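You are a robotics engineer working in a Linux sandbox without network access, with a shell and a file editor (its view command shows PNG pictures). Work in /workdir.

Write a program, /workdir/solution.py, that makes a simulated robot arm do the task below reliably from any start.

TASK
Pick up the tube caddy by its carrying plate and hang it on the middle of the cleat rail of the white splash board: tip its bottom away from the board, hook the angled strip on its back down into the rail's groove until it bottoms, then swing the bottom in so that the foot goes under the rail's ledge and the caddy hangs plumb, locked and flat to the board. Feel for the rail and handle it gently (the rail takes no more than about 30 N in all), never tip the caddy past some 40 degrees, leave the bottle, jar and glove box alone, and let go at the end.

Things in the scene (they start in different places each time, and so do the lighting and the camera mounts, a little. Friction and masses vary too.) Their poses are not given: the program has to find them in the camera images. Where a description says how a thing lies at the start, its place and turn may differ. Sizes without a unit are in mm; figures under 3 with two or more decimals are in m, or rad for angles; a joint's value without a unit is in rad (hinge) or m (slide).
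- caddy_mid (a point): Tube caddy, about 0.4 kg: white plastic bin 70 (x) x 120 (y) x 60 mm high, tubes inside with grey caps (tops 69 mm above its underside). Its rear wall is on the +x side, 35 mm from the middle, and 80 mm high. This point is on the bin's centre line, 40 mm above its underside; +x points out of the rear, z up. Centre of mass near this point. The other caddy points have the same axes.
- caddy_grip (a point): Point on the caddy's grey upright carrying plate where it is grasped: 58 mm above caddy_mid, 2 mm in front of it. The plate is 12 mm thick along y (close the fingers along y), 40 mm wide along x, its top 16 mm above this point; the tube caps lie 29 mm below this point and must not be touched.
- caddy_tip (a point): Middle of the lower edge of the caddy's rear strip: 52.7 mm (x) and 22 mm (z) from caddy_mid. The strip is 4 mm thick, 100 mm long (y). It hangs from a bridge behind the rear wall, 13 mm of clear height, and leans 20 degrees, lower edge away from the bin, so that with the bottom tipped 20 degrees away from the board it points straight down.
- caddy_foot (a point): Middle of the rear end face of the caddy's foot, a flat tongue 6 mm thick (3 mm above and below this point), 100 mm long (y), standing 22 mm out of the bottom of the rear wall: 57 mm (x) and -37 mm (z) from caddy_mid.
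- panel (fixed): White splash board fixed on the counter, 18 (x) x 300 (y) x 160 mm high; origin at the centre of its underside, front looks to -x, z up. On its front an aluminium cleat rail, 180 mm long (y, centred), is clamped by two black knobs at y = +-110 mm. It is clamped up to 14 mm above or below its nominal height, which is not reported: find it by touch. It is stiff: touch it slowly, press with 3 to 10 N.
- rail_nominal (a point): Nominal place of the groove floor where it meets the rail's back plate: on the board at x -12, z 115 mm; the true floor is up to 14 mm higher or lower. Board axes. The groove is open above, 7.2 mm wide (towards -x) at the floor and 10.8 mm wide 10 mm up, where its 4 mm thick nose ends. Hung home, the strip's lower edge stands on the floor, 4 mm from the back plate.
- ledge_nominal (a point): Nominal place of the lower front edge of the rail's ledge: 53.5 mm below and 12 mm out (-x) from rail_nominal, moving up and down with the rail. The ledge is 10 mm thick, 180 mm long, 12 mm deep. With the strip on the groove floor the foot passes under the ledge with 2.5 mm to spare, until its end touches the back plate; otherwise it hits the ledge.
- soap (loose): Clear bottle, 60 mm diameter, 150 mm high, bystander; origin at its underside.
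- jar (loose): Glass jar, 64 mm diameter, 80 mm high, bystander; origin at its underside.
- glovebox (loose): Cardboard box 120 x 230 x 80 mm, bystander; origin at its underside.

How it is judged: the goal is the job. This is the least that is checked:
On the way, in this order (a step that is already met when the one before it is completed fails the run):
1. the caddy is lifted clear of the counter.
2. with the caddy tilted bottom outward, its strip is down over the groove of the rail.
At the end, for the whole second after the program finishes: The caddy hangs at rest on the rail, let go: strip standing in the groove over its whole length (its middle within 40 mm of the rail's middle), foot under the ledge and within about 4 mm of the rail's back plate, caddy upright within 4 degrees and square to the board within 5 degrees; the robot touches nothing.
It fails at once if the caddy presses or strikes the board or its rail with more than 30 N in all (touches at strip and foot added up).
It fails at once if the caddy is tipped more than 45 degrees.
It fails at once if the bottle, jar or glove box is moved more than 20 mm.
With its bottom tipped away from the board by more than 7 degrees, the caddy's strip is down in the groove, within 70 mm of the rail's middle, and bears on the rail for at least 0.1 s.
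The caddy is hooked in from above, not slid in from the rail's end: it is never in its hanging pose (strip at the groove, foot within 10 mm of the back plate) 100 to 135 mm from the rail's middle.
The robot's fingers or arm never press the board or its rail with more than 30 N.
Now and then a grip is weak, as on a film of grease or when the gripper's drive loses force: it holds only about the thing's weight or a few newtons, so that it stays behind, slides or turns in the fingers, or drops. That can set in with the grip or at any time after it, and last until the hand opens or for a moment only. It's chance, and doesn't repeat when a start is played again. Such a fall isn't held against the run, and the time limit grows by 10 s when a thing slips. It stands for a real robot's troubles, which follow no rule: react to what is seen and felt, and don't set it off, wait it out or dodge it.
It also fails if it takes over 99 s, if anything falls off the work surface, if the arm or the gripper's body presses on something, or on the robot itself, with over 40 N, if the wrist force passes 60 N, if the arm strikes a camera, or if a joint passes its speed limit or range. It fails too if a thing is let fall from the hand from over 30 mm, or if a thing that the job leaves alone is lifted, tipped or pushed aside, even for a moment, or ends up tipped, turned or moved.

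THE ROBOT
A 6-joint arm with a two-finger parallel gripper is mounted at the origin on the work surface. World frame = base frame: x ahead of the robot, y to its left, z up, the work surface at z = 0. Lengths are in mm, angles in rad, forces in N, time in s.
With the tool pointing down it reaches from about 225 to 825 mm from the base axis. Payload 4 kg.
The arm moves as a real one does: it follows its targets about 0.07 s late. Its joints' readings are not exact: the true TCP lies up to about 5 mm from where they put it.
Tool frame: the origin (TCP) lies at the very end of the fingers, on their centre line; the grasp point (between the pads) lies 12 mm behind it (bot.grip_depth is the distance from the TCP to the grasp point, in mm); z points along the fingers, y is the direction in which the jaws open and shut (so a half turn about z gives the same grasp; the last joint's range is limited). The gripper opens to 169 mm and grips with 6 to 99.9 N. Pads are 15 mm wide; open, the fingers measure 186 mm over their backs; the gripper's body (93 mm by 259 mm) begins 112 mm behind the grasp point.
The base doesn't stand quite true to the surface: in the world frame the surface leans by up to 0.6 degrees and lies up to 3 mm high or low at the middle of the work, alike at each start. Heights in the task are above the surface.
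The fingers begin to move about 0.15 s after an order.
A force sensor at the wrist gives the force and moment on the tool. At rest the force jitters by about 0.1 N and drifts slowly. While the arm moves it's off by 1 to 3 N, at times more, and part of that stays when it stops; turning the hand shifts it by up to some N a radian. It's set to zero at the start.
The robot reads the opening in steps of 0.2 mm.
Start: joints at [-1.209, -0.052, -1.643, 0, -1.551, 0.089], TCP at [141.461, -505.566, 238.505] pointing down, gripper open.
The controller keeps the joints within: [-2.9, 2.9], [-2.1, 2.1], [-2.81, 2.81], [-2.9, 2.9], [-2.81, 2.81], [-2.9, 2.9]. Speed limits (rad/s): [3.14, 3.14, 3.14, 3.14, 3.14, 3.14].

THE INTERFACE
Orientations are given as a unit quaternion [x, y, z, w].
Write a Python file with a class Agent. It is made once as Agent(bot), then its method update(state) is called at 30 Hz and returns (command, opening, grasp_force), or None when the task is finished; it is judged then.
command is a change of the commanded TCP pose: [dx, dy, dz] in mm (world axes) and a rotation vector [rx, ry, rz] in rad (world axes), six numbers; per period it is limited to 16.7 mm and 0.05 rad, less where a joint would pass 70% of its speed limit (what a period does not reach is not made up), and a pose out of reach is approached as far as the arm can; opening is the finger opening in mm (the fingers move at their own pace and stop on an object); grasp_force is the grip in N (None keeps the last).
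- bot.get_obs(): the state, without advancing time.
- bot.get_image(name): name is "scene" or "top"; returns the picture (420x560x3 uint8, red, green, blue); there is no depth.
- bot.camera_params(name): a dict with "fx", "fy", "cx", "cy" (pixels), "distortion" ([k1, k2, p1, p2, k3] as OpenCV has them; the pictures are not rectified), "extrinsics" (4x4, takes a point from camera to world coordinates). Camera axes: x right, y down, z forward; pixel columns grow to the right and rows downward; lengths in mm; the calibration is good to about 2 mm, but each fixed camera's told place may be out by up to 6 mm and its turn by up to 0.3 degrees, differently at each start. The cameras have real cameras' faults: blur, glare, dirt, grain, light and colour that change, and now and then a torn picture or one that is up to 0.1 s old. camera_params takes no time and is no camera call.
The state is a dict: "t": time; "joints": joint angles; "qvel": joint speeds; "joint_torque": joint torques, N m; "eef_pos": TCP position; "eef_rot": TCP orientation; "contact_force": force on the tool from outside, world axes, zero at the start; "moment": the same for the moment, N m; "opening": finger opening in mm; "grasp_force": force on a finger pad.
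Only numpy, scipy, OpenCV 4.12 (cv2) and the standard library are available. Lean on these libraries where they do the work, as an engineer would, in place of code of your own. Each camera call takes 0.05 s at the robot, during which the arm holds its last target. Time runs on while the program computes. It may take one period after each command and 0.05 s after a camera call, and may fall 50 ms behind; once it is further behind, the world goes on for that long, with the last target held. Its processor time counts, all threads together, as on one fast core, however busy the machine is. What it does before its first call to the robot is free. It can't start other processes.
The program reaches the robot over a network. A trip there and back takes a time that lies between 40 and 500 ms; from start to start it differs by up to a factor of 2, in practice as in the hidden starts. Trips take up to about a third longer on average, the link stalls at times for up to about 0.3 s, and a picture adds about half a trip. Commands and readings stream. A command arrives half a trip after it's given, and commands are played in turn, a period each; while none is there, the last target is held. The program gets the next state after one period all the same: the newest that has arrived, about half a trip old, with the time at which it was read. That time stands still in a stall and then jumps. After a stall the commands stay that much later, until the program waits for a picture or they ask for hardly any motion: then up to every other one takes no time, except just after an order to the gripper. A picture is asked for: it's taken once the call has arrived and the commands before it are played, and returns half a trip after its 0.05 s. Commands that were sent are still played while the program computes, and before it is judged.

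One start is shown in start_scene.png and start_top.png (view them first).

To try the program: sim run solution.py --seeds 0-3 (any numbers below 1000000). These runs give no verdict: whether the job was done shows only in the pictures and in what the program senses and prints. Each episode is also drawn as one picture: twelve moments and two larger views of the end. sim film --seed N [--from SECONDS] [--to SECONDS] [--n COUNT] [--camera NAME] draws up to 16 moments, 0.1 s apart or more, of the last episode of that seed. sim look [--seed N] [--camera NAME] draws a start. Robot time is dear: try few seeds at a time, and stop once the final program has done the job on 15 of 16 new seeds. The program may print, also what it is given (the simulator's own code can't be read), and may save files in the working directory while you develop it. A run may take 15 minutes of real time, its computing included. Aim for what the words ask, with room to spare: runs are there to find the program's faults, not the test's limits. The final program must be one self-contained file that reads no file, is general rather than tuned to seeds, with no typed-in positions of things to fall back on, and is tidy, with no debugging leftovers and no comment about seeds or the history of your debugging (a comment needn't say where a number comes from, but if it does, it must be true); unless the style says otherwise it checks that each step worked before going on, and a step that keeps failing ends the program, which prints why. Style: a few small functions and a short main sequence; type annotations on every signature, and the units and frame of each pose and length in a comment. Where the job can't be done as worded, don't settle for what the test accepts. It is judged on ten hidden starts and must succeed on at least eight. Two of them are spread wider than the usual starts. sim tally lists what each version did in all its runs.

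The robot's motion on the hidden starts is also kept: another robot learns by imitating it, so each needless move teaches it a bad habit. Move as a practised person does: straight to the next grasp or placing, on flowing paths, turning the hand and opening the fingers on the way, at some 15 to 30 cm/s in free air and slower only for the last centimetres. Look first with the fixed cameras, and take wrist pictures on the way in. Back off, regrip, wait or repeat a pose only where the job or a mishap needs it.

View /workdir/start_scene.png

View /workdir/start_top.png

```bash
cd /workdir; ls -la; sim --help; sim run --help; sim look --help; sim film --help; nproc; python3 -V
```

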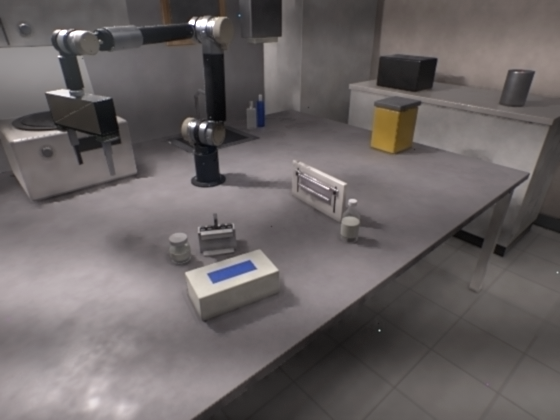

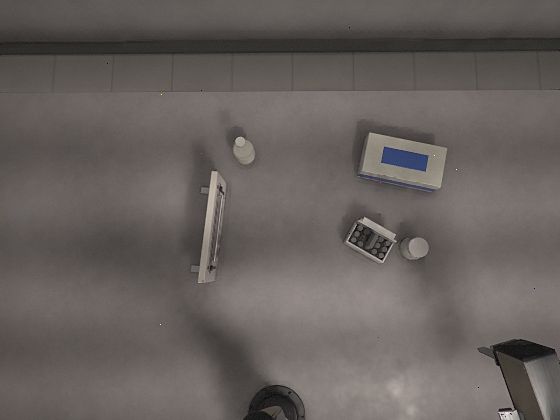

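```text
total 528
drwxr-xr-x  3 agent agent   4096 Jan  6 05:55 .
drwxr-xr-x 23 root  root    4096 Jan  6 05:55 ..
drwxr-xr-x  2 agent agent   4096 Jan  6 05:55 pics
-rw-r--r--  1 agent agent 241240 Jan  1  1970 start_scene.png
-rw-r--r--  1 agent agent 283333 Jan  1  1970 start_top.png
usage: sim [-h] {run,look,film,tally} ...

positional arguments:
  {run,look,film,tally}

options:
  -h, --help            show this help message and exit
usage: sim run [-h] [--seeds SEEDS] [--film] program

positional arguments:
  program

options:
  -h, --help     show this help message and exit
  --seeds SEEDS
  --film
usage: sim look [-h] [--seed SEED] [--camera CAMERA]

options:
  -h, --help       show this help message and exit
  --seed SEED
  --camera CAMERA
usage: sim film [-h] [--seed SEED] [--from START] [--to STOP] [--n N]
                [--camera CAMERA]

options:
  -h, --help       show this help message and exit
  --seed SEED
  --from START
  --to STOP
  --n N
  --camera CAMERA
4
Python 3.13.15
```

```bash
cd /workdir; ls pics; for s in 1 2; do sim look --seed $s; done; sim look --seed 1 --camera top; ls -la . pics; python3 -c "import cv2,scipy,numpy;print(cv2.__version__,scipy.__version__,numpy.__version__)"; pip list 2>/dev/null
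```

```text
picture: /workdir/pics/look_1.png
picture: /workdir/pics/look_2.png
picture: /workdir/pics/look_3.png
.:
total 528
drwxr-xr-x  3 agent agent   4096 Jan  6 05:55 .
drwxr-xr-x 23 root  root    4096 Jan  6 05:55 ..
drwxr-xr-x  2 agent agent   4096 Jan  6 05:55 pics
-rw-r--r--  1 agent agent 241240 Jan  1  1970 start_scene.png
-rw-r--r--  1 agent agent 283333 Jan  1  1970 start_top.png

pics:
total 744
drwxr-xr-x 2 agent agent   4096 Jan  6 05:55 .
drwxr-xr-x 3 agent agent   4096 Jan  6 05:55 ..
-rw-r--r-- 1 agent agent 238375 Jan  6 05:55 look_1.png
-rw-r--r-- 1 agent agent 239759 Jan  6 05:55 look_2.png
-rw-r--r-- 1 agent agent 268954 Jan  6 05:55 look_3.png
4.12.0 1.16.1 2.3.5
```

```bash
cd /workdir; for s in 3 4 5 6; do sim look --seed $s;  sim look --seed $s --camera top; done; python3 -c "
import cv2,numpy as np
L=[cv2.imread(f'pics/look_{i}.png') for i in range(4,12)]
cv2.imwrite('m.png',np.vstack([np.hstack(L[0:8:2]),np.hstack(L[1:8:2])]))
a=cv2.imread('start_scene.png');b=cv2.imread('start_top.png')
f=lambda x:cv2.resize(x,None,fx=7,fy=7,interpolation=cv2.INTER_CUBIC)
cv2.imwrite('z.png',np.vstack([f(a[150:270,160:380]),f(b[160:290,190:410])]))
"
```

View /workdir/m.png

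View /workdir/z.png

```text
picture: /workdir/pics/look_4.png
picture: /workdir/pics/look_5.png
picture: /workdir/pics/look_6.png
picture: /workdir/pics/look_7.png
picture: /workdir/pics/look_8.png
picture: /workdir/pics/look_9.png
picture: /workdir/pics/look_10.png
picture: /workdir/pics/look_11.png
```

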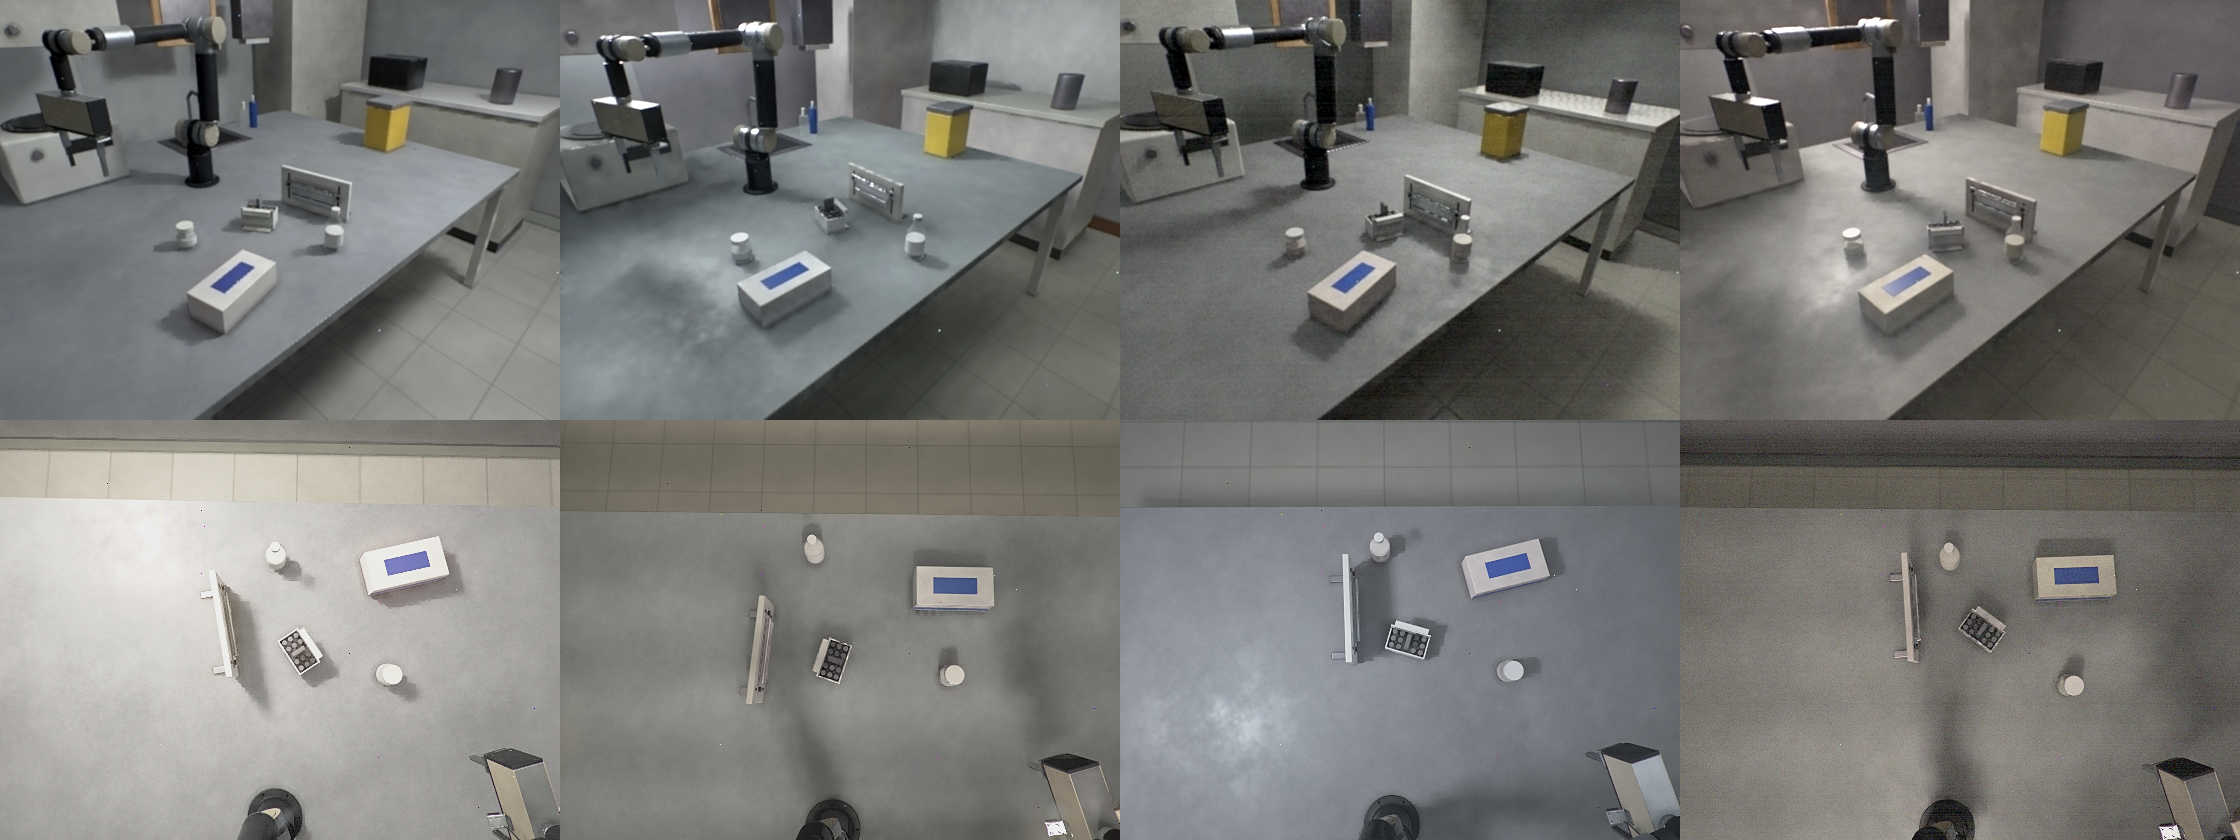

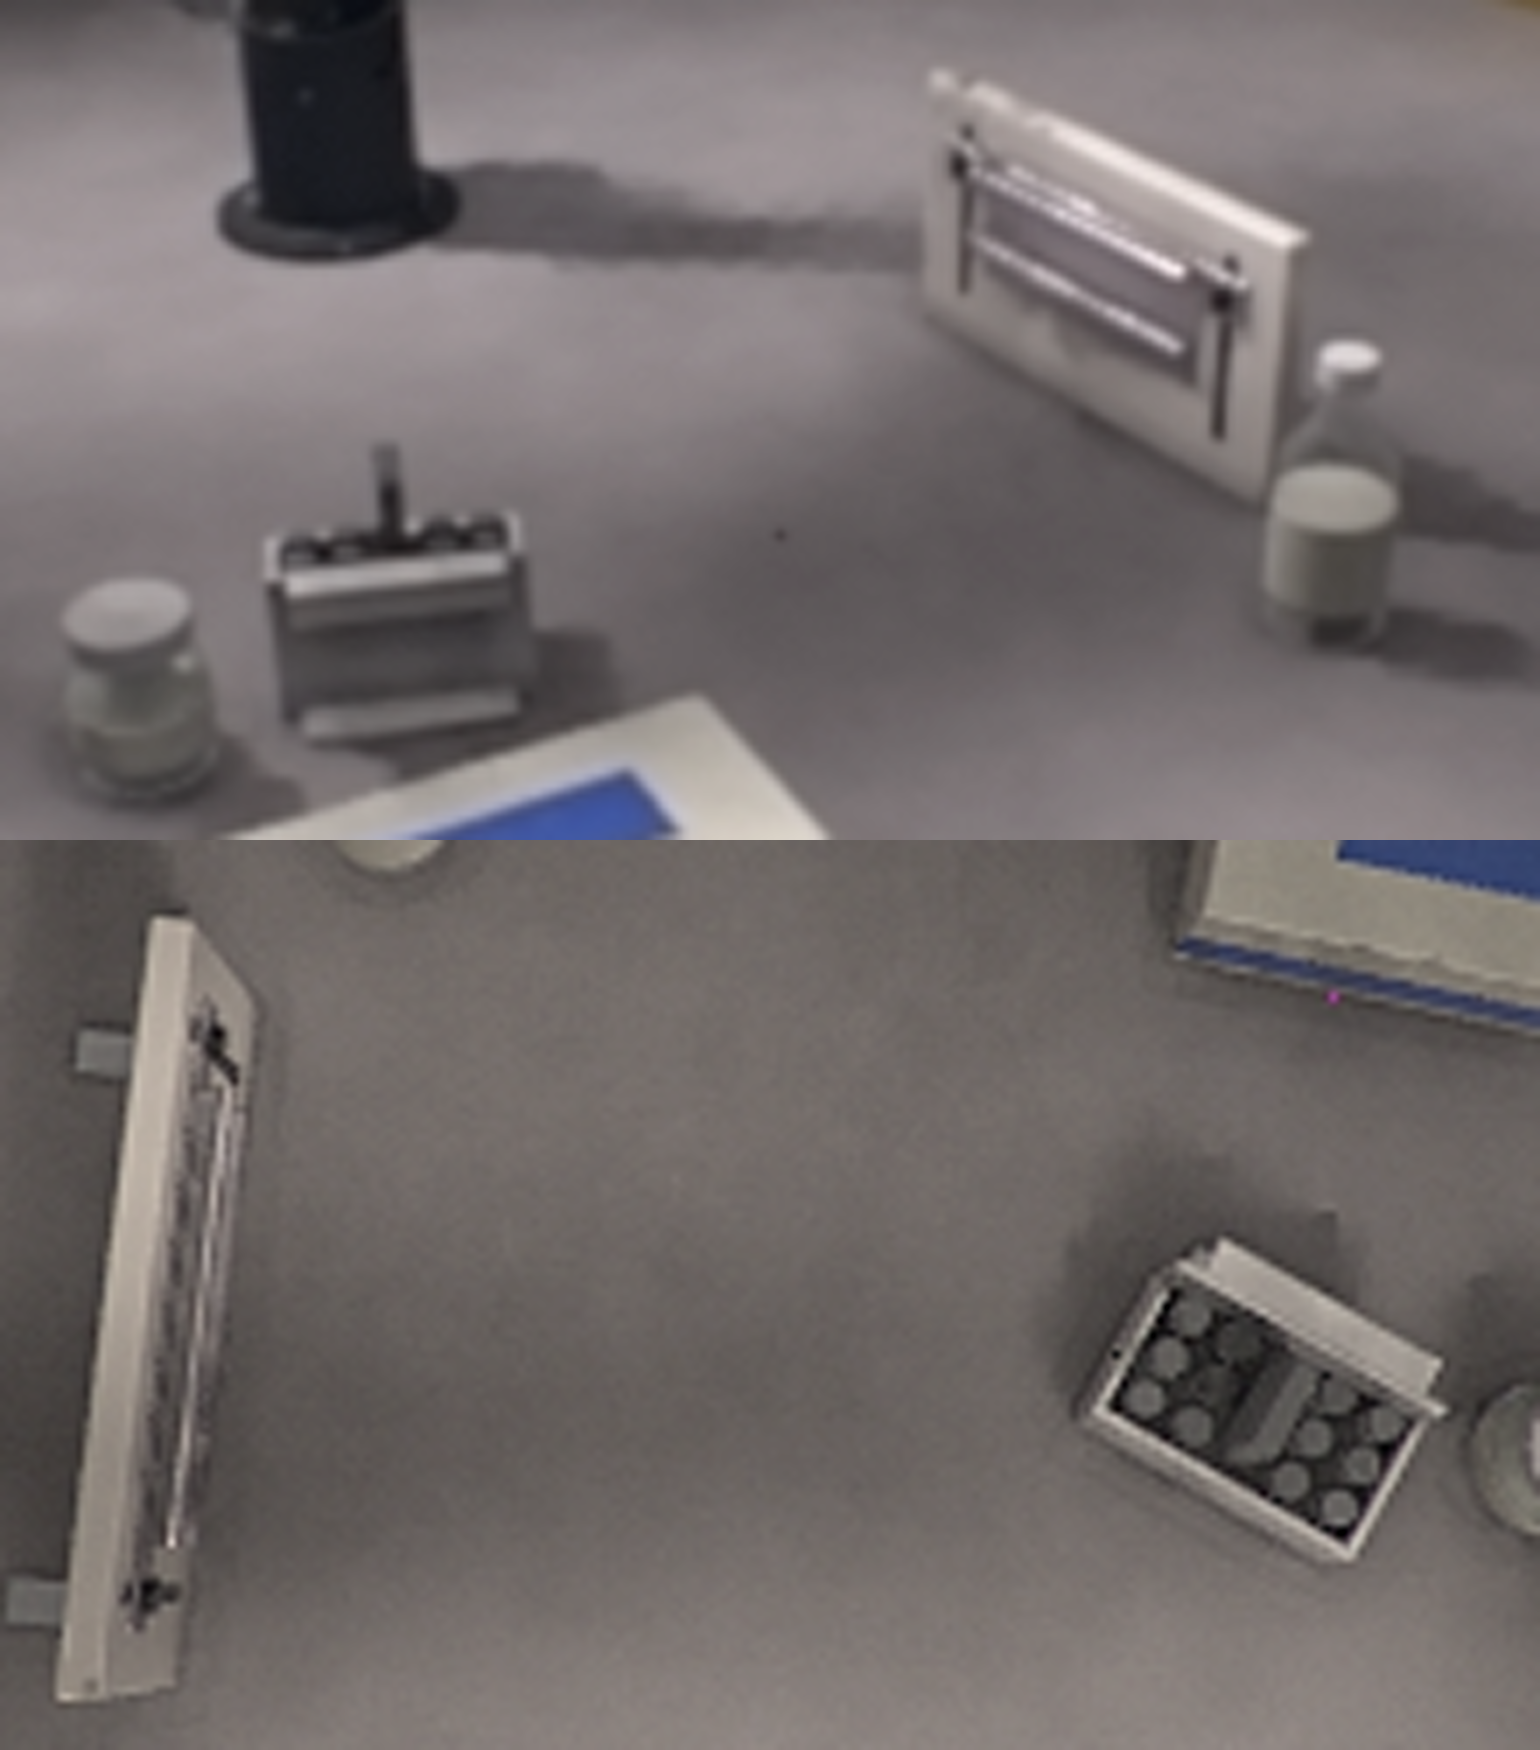

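```bash
cd /workdir; mkdir -p data; cat > cap.py <<'E'
import numpy as np, pickle, os, time
class Agent:
    def __init__(s,bot):
        s.bot=bot
    def update(s,st):
        b=s.bot
        d={'st':st}
        for n in('top','scene'):
            d[n+'_p']=b.camera_params(n); d[n]=[]
        for k in range(2):
            for n in('top','scene'):
                d[n].append(b.get_image(n)); 
        print(st, b.get_obs()['t'], b.grip_depth, [a for a in dir(b) if a[0]!='_'])
        i=len(os.listdir('/workdir/data'))
        pickle.dump(d,open(f'/workdir/data/{i}.pkl','wb'))
        if i==0: print(d['top_p'],d['scene_p'])
        return None
E
time sim run cap.py --seeds 0-0; ls data
```

```text
seed 0: ran (2.54 s)
  peaks (forces smoothed over 0.04 s; joint_speed as a share of its limit): {'wrist_N': 0.02, 'joint_speed': 0.0}
  printed:
    {'t': 0.0, 'joints': array([-1.20773612, -0.05002794, -1.64326403,  0.00350785, -1.54964926,
            0.08869956]), 'qvel': array([ 1.77069291e-03, -9.37330043e-04, -2.89805346e-03, -1.50937951e-03,
           -2.82844128e-03, -8.49684425e-05]), 'joint_torque': array([-5.71820478e-02, -2.05425637e+01,  2.66773025e+01, -1.33618986e+00,
           -1.85966549e-02,  1.76958284e-03]), 'eef_pos': array([ 143.64992888, -505.30873298,  236.99426986]), 'eef_rot': array([ 7.97136603e-01, -6.03796111e-01,  3.82935690e-04, -1.82918283e-03]), 'contact_force': array([0., 0., 0.]), 'moment': array([-4.19650224e-05, -5.90461272e-04,  3.57176164e-04]), 'grasp_force': 0.0, 'opening': 169.152} 1.1417 11.5 ['PlanningError', 'camera_params', 'get_image', 'get_obs', 'grip_depth']
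    {'fx': 403.18833333333333, 'fy': 403.18833333333333, 'cx': 279.5, 'cy': 209.5, 'distortion': array([-0.,  0.,  0.,  0.,  0.]), 'extrinsics': array([[-7.32921617e-03, -9.91077060e-01,  1.33088478e-01,
             4.16666516e+02],
           [-9.99972248e-01,  7.44184979e-03,  3.48894552e-04,
            -3.29164078e+01],
           [-1.33620585e-03, -1.33082227e-01, -9.91104099e-01,
             1.22627894e+03],
           [ 0.00000000e+00,  0.00000000e+00,  0.00000000e+00,
             1.00000000e+00]])} {'fx': 370.055, 'fy': 370.055, 'cx': 279.5, 'cy': 209.5, 'distortion': array([-0.05,  0.06,  0.  ,  0.  ,  0.  ]), 'extrinsics': array([[ 6.82232192e-01,  3.51817479e-01, -6.40924097e-01,
             1.39157817e+03],
           [ 7.31109323e-01, -3.20844538e-01,  6.02111236e-01,
            -8.01025065e+02],
           [ 6.19626128e-03, -8.79365251e-01, -4.76107511e-01,
             7.11810606e+02],
           [ 0.00000000e+00,  0.00000000e+00,  0.00000000e+00,
             1.00000000e+00]])}
1 run
0.pkl

real	0m6.683s
user	0m0.046s
sys	0m0.008s
```

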